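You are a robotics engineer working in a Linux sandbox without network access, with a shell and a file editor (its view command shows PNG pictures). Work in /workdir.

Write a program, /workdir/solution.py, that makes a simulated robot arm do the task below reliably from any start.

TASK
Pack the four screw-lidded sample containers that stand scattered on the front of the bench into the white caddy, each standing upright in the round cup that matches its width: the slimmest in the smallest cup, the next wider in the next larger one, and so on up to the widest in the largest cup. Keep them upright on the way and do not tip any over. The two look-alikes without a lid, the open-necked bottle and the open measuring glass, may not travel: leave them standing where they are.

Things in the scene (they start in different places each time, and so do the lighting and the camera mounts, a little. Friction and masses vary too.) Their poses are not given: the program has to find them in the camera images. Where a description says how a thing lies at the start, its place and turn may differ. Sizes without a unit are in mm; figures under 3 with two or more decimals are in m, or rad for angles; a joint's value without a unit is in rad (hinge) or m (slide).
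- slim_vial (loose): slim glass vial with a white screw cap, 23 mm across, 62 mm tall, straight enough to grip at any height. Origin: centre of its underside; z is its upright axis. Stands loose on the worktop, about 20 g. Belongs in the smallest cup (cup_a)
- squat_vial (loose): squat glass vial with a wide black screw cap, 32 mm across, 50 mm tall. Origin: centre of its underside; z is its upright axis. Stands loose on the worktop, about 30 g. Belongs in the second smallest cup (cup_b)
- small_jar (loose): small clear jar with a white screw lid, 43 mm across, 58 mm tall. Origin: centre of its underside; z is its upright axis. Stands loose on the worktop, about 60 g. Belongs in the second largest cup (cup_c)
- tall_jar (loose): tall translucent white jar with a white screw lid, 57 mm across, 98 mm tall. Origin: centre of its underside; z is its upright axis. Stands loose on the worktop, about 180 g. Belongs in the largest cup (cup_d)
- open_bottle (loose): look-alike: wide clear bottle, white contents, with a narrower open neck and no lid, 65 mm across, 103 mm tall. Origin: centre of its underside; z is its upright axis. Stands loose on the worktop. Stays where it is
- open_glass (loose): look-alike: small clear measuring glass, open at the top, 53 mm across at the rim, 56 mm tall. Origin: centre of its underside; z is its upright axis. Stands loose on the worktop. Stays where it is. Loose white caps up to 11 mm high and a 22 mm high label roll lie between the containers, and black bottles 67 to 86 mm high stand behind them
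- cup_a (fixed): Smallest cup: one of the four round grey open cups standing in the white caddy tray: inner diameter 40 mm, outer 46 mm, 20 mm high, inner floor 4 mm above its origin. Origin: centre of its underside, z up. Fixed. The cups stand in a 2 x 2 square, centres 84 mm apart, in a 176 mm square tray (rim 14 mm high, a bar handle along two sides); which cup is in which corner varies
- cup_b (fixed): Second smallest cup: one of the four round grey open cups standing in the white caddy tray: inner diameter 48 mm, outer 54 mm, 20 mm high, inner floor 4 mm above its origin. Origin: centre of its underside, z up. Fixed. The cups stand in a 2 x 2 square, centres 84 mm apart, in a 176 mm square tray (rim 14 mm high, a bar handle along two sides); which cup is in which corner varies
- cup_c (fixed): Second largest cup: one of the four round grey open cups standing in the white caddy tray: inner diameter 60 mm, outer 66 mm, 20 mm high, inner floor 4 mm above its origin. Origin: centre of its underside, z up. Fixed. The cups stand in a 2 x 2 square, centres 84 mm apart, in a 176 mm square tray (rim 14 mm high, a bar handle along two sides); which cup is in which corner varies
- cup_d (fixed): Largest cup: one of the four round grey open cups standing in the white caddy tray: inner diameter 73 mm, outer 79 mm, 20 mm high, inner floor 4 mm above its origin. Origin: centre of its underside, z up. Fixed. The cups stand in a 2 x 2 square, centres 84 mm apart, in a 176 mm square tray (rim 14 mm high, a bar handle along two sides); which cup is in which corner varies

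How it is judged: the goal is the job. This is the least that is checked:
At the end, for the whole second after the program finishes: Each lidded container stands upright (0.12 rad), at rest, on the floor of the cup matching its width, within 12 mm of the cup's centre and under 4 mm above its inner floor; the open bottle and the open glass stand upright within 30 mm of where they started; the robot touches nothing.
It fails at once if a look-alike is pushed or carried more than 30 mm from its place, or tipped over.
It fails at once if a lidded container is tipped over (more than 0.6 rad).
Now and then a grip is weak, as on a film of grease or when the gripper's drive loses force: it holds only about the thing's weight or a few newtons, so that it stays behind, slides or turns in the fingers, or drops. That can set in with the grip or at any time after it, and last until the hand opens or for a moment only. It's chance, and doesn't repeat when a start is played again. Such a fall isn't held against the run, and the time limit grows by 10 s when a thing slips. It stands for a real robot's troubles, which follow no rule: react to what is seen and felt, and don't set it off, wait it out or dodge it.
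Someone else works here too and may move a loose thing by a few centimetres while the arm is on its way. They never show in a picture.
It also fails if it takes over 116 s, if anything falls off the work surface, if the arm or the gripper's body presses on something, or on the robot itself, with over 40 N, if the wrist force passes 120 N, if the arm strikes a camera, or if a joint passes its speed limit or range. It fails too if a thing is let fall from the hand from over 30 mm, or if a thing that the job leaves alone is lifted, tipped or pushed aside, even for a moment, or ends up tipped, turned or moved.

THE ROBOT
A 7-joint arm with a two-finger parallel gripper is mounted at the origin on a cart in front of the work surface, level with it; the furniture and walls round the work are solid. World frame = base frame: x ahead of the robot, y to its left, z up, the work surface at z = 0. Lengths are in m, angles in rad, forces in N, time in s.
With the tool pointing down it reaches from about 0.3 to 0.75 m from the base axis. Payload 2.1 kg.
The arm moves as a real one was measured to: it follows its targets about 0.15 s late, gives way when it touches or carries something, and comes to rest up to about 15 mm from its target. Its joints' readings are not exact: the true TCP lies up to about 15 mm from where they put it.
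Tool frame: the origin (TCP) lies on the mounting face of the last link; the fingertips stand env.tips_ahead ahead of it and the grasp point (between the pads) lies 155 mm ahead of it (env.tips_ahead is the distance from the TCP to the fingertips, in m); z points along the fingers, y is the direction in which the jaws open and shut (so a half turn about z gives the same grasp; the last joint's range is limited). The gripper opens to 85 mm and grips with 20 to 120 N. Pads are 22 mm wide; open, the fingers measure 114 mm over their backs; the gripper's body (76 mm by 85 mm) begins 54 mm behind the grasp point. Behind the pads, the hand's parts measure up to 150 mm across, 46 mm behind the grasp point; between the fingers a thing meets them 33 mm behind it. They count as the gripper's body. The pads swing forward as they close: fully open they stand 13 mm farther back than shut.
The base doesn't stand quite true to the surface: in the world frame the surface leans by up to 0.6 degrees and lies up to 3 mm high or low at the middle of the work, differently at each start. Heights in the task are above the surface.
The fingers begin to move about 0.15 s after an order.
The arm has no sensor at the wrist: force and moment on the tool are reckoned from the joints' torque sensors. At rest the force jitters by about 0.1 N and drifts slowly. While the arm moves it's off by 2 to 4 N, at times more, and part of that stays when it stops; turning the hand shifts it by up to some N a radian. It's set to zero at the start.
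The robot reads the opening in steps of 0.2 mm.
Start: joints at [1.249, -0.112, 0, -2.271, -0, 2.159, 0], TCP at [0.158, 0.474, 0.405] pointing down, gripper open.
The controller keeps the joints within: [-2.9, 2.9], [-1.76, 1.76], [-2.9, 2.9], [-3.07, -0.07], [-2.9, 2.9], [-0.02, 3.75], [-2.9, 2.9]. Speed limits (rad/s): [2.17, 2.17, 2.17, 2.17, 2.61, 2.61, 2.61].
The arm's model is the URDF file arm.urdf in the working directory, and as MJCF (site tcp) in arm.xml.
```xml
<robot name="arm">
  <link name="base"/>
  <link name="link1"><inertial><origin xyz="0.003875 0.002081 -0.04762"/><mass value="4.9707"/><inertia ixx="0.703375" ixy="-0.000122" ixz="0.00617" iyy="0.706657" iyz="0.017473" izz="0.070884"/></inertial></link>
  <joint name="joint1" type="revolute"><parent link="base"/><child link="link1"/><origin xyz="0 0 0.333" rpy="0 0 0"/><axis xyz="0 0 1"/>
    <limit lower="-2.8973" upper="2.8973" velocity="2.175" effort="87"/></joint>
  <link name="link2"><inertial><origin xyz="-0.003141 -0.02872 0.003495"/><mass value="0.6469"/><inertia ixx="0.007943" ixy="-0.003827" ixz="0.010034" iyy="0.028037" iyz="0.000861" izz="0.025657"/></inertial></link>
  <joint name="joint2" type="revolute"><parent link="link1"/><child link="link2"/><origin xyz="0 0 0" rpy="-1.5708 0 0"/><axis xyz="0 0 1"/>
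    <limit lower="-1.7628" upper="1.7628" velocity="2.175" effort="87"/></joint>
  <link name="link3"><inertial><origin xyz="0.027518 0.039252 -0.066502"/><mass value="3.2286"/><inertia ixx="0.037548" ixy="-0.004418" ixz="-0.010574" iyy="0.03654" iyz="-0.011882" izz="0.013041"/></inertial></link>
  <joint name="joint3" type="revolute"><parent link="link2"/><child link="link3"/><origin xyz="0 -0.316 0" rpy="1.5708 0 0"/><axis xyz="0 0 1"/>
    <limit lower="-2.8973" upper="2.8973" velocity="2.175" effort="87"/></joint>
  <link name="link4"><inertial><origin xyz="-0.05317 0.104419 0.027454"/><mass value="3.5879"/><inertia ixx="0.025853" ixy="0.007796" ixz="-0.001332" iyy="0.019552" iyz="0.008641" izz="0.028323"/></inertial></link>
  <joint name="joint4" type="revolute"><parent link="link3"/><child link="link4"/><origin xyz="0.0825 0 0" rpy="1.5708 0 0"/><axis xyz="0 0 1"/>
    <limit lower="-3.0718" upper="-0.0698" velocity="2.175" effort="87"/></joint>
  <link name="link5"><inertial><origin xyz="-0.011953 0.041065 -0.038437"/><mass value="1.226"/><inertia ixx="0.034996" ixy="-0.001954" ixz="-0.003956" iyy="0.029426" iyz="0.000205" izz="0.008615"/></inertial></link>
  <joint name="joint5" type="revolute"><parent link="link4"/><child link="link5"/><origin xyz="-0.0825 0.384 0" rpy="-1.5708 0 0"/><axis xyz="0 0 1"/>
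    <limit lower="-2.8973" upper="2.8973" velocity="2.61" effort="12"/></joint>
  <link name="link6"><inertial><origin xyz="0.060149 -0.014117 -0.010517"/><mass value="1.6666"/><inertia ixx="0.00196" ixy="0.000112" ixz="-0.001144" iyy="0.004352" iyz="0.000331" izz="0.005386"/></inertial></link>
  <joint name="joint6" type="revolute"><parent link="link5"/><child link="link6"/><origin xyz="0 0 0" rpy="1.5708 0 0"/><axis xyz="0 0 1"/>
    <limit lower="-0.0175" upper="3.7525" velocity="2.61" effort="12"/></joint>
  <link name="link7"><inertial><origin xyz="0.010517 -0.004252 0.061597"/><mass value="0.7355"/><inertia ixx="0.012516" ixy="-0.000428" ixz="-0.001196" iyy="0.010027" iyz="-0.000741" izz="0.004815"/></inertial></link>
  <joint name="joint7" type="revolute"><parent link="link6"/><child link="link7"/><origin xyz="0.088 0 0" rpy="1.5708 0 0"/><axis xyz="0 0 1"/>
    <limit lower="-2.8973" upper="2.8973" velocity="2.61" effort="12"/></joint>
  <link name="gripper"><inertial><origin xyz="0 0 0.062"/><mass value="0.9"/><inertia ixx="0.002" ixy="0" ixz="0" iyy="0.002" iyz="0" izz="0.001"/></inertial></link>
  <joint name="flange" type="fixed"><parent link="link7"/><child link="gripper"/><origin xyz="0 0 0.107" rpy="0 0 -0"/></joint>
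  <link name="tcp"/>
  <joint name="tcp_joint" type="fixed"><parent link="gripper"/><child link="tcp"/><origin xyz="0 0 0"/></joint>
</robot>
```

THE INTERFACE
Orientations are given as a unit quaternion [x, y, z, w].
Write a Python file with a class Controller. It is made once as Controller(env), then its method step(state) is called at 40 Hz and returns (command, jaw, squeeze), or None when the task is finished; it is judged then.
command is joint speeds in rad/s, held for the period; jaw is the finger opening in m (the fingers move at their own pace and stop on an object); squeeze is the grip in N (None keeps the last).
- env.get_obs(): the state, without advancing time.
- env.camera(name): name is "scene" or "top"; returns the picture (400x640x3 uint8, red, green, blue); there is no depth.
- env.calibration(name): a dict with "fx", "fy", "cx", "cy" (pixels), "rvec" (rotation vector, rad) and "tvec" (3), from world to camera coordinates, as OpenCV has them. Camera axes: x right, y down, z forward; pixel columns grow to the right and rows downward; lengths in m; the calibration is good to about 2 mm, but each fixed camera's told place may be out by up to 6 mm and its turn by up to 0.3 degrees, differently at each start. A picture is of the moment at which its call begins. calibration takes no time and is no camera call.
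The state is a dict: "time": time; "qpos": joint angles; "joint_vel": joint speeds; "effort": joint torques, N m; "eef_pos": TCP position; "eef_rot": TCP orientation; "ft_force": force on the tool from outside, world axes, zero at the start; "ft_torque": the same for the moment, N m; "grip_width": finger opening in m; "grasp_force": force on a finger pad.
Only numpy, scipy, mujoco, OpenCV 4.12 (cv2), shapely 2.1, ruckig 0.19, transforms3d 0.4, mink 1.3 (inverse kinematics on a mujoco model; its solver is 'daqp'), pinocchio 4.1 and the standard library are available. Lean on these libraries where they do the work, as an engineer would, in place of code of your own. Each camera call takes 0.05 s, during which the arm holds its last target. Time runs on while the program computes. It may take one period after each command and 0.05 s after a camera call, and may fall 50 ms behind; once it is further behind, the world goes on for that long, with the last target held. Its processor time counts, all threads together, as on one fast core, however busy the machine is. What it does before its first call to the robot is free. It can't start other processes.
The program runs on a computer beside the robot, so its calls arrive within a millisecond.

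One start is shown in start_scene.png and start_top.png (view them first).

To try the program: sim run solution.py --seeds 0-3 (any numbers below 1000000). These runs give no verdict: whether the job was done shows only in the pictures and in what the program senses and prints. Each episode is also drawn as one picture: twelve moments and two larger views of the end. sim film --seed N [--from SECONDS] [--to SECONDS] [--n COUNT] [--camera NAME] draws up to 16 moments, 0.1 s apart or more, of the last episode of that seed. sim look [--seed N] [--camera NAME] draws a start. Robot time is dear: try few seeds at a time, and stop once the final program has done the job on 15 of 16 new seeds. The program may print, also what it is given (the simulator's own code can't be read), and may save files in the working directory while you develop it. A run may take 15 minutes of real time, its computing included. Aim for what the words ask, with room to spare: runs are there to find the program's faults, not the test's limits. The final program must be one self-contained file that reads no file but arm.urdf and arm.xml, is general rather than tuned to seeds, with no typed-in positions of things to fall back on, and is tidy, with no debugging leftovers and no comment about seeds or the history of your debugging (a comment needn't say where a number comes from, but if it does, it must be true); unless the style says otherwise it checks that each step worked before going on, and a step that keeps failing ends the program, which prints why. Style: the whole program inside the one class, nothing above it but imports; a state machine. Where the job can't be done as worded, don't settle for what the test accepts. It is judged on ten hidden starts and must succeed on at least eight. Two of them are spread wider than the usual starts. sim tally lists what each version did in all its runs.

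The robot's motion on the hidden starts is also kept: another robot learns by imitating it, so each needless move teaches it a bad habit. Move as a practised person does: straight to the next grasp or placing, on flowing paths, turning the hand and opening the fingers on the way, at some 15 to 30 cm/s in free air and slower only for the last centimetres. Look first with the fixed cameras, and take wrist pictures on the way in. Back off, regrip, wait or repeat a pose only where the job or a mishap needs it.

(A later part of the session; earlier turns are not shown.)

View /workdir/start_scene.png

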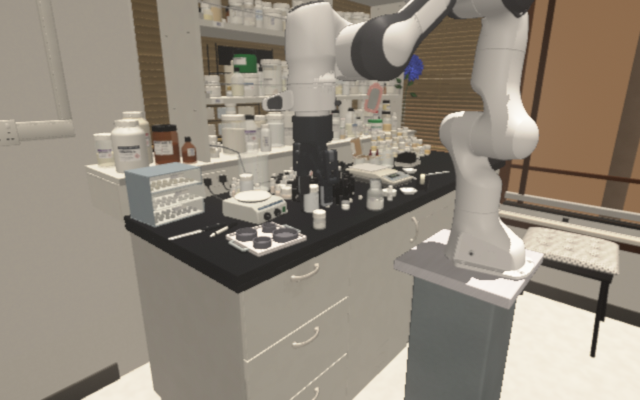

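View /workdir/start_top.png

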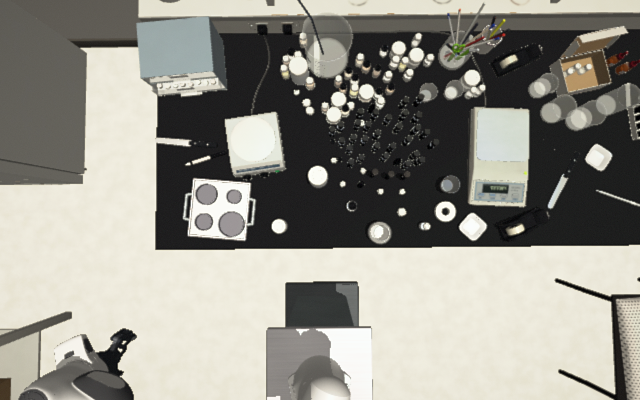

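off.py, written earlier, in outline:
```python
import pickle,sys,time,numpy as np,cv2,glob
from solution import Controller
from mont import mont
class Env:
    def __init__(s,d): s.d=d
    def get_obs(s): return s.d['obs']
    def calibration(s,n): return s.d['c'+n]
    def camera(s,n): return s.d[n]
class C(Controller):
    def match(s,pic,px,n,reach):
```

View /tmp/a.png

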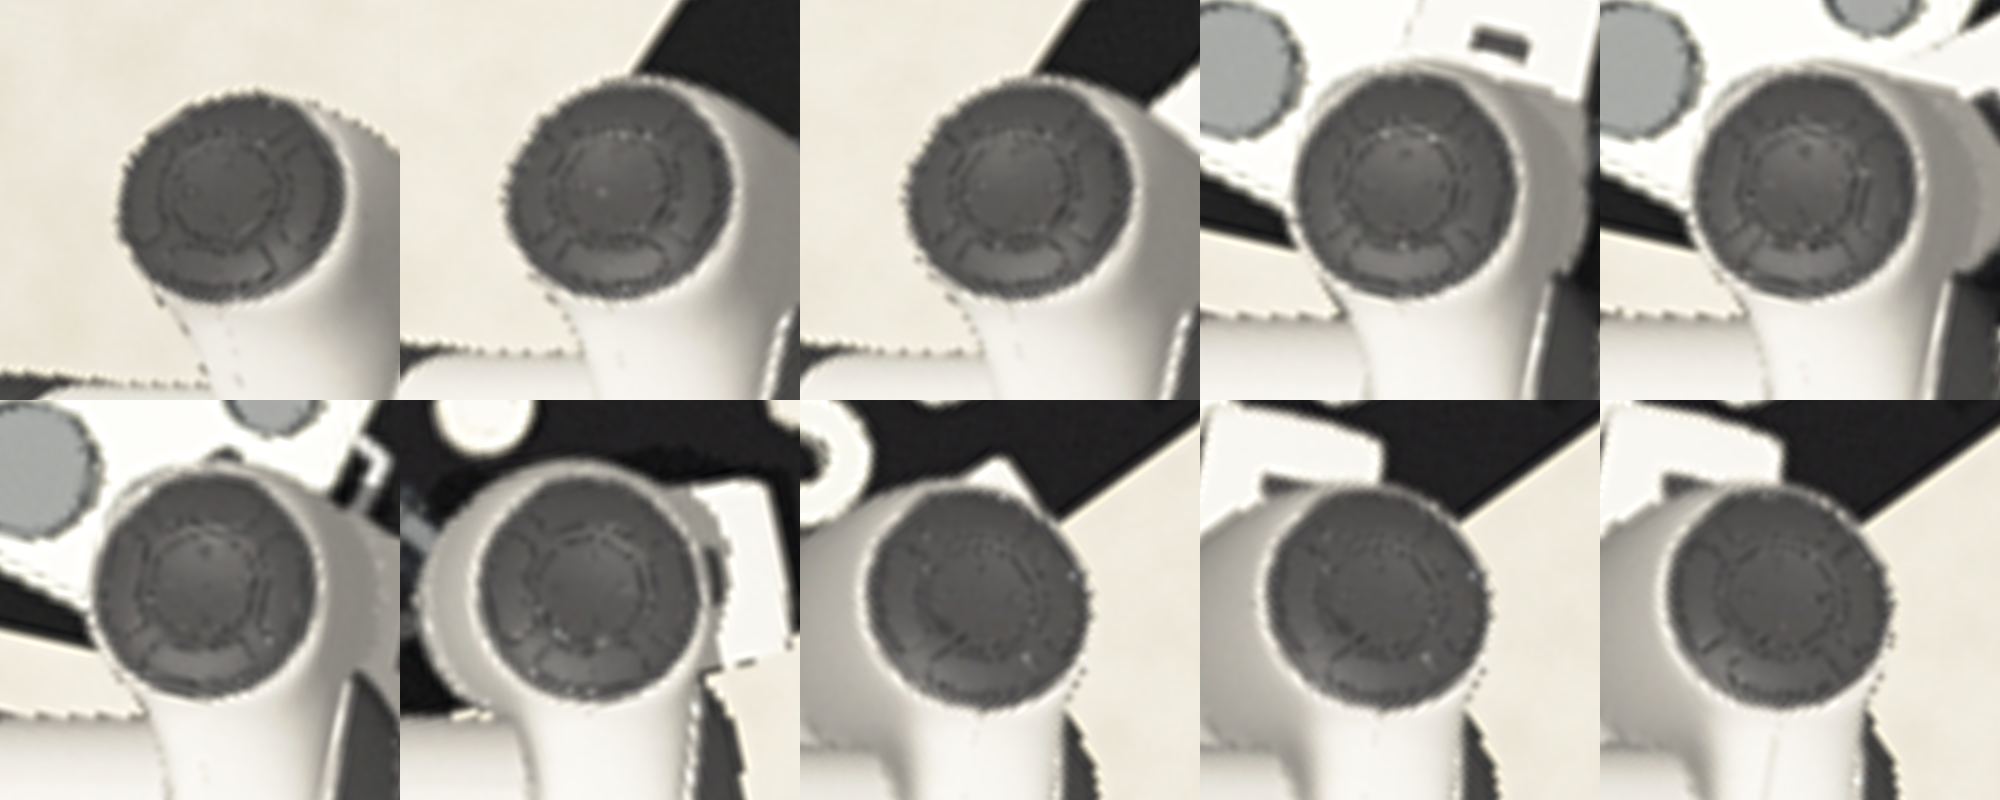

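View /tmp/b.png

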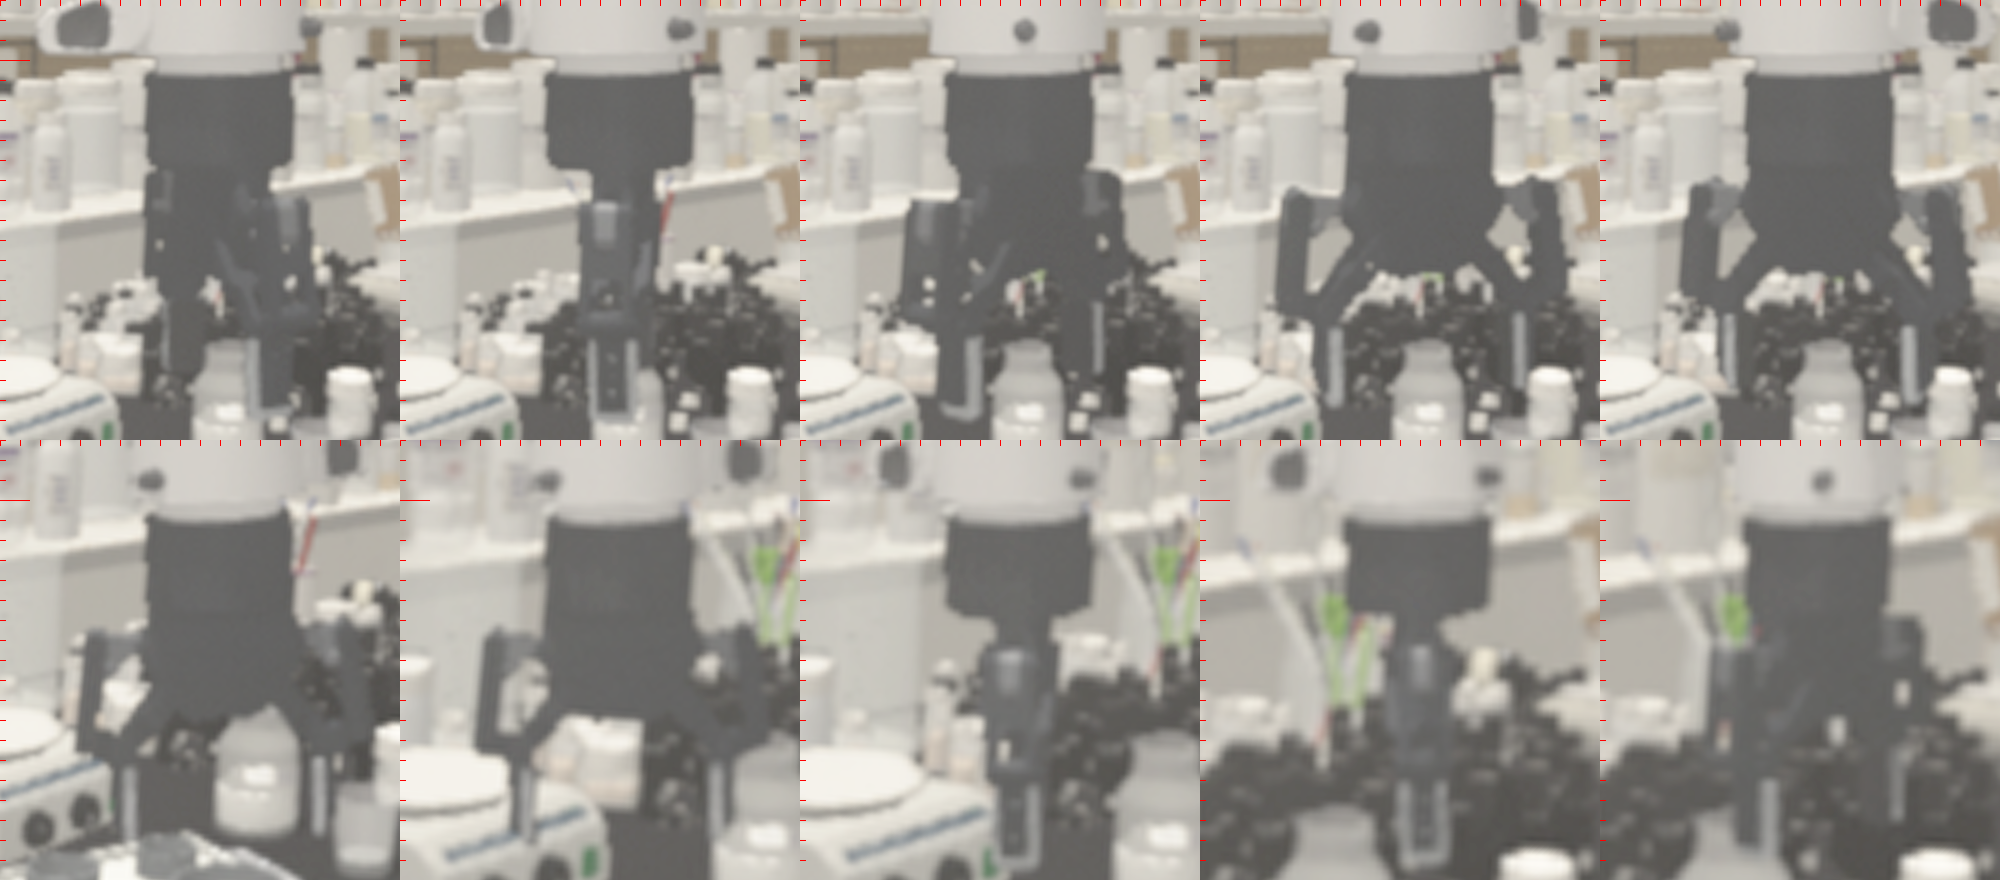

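```bash
cd /workdir; cat > /tmp/t.py <<'E'
import sys; sys.path.insert(0,'/workdir')
from off import *
for s in range(24):
    c,d=load(s); print(s,c.miss,c.ml[:3], hasattr(c,'tray_pixel') and c.tray_pixel)
E
python /tmp/t.py
```

```text
0 ['the caddy'] [(80, 2, (array([1.47, 0.06]), np.float64(0.02483353715519318))), (80, 2, (array([0.23, 0.21]), np.float64(0.010060649093533113))), (80, 2, None)] [262.06 147.85]
1 [] [(80, 2, (array([-0.4 ,  0.89]), np.float64(0.03751816335728063))), (80, 2, (array([0.02, 0.02]), np.float64(0.0014087235162061767))), (80, 2, (array([-0., -0.]), np.float64(0.00022707483987073425)))] [197.34 209.67]
2 [] [(80, 2, (array([0.28, 0.32]), np.float64(0.027426777241550408))), (80, 2, (array([-0.01,  0.01]), np.float64(0.0014996707924628642))), (80, 2, (array([0., 0.]), np.float64(0.00016063540753573087)))] [214.26 212.09]
3 [] [(80, 2, (array([1.42, 0.27]), np.float64(0.0174469582824797))), (80, 2, (array([0.39, 0.33]), np.float64(0.017327933748202653))), (80, 2, (array([-0.12,  0.05]), np.float64(0.0015313916263955784)))] [259.27 144.68]
4 [] [(80, 2, (array([0.71, 0.27]), np.float64(0.039183415624984994))), (80, 2, (array([-0.01, -0.01]), np.float64(0.0019186237403751546))), (80, 2, (array([0.01, 0.  ]), np.float64(-3.6827129386428165e-05)))] [236.86 223.56]
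5 [] [(80, 2, (array([2.01, 0.11]), np.float64(0.030910054942758867))), (80, 2, (array([-0.  ,  0.07]), np.float64(0.010018222741911097))), (80, 2, (array([-0.04,  0.01]), np.float64(0.0010906674458982918)))] [257.28 148.14]
6 [] [(80, 2, (array([0.49, 0.26]), np.float64(-0.02571649453586858))), (80, 2, (array([ 0.04, -0.01]), np.float64(-0.0018037778817153788))), (80, 2, (array([-0., -0.]), np.float64(-9.172488913687409e-05)))] [207.2  207.36]
7 [] [(80, 2, (array([-1.83,  0.18]), np.float64(0.01933586952144296))), (80, 2, (array([-0.39,  0.24]), np.float64(0.01004850764512867))), (80, 2, (array([ 0.02, -0.01]), np.float64(-0.001492634754757518)))] [242.9  142.53]
8 [] [(80, 2, (array([0.31, 0.15]), np.float64(0.03141026221895984))), (80, 2, (array([ 0.01, -0.  ]), np.float64(0.0013675408115905166))), (80, 2, (array([-0.,  0.]), np.float64(-7.209497422036343e-05)))] [204.37 213.25]
9 [] [(80, 2, (array([0.32, 0.17]), np.float64(0.036631446987028846))), (80, 2, (array([ 0., -0.]), np.float64(0.002194660336101061))), (80, 2, (array([0.01, 0.  ]), np.float64(-0.0001482115200910776)))] [250.4 211.7]
10 [] [(80, 2, (array([ 0.49, -0.1 ]), np.float64(0.003394117457159419))), (80, 2, (array([ 0.  , -0.01]), np.float64(0.00020270915480086405))), (80, 2, (array([-0., -0.]), np.float64(-0.00013305368755527072)))] [231.69 213.56]
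11 [] [(80, 2, (array([ 2.24, -0.34]), np.float64(0.021057429156025962))), (80, 2, (array([0.15, 0.1 ]), np.float64(0.00933102456304424))), (80, 2, (array([0.05, 0.05]), np.float64(0.0023167705243185904)))] [259.19 151.61]
12 [] [(80, 2, (array([-2.71,  0.34]), np.float64(0.022904397614939332))), (80, 2, (array([-0.49,  0.29]), np.float64(0.01042092535545475))), (80, 2, (array([ 0.48, -0.5 ]), np.float64(-0.0019242688837004425)))] [252.48 144.79]
13 [] [(80, 2, (array([2.22, 0.3 ]), np.float64(0.025685641917595897))), (80, 2, (array([0.22, 0.15]), np.float64(0.013236810273662468))), (80, 2, (array([0.09, 0.02]), np.float64(5.3325587927363235e-05)))] [258.44 141.6 ]
14 [] [(80, 2, (array([0.42, 0.58]), np.float64(-0.00974305505166593))), (80, 2, (array([-0.01, -0.01]), np.float64(5.795557666515608e-06))), (80, 2, (array([0., 0.]), np.float64(0.00015273027041315298)))] [245.95 221.55]
15 [] [(80, 2, (array([1.66, 0.04]), np.float64(0.025927517702139424))), (80, 2, (array([0.03, 0.11]), np.float64(0.007342794409996792))), (80, 2, (array([0.03, 0.04]), np.float64(0.0028305056697118048)))] [258.09 144.87]
16 [] [(80, 2, (array([ 2.6 , -0.86]), np.float64(0.017192889872335856))), (80, 2, (array([0.23, 0.07]), np.float64(0.011441164566613711))), (80, 2, (array([0.15, 0.03]), np.float64(-2.5791127695589408e-05)))] [260.37 144.02]
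17 [] [(80, 2, (array([2.23, 0.  ]), np.float64(0.023644075554978623))), (80, 2, (array([0.11, 0.15]), np.float64(0.011990877788961695))), (80, 2, (array([0.07, 0.08]), np.float64(0.0031303780399861373)))] [256.53 142.03]
18 [] [(80, 2, (array([0.02, 0.98]), np.float64(0.031172263677214204))), (80, 2, (array([ 0.02, -0.01]), np.float64(0.0023871838687171973))), (80, 2, (array([ 0., -0.]), np.float64(0.0001231353507418124)))] [221.19 213.81]
19 [] [(80, 2, (array([-0.11, -0.09]), np.float64(0.039733528567183755))), (80, 2, (array([0.02, 0.  ]), np.float64(0.0022015565235723364))), (80, 2, (array([-0.01,  0.  ]), np.float64(-0.00011095500846871313)))] [208.71 214.87]
20 [] [(80, 2, (array([ 2.38, -0.39]), np.float64(0.026205806881371706))), (80, 2, (array([0.04, 0.07]), np.float64(0.001885740133713793))), (80, 2, (array([0.01, 0.01]), np.float64(0.0007455746328101751)))] [252.52 147.13]
21 [] [(80, 2, (array([-0.78,  0.29]), np.float64(0.031382298506769456))), (80, 2, (array([ 0.01, -0.  ]), np.float64(0.0011909991517161328))), (80, 2, (array([-0.,  0.]), np.float64(-4.165951000186155e-05)))] [219.14 215.06]
22 [] [(80, 2, (array([2.12, 0.41]), np.float64(0.028170548421907297))), (80, 2, (array([0.2 , 0.26]), np.float64(0.008368660035600247))), (80, 2, (array([0.09, 0.09]), np.float64(0.0025309809426177724)))] [260.34 151.66]
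23 [] [(80, 2, (array([ 0.29, -0.49]), np.float64(0.021865172525220956))), (80, 2, (array([ 0.02, -0.  ]), np.float64(0.0006815055160224153))), (80, 2, (array([ 0., -0.]), np.float64(-4.504443260956138e-05)))] [214.65 206.17]
```

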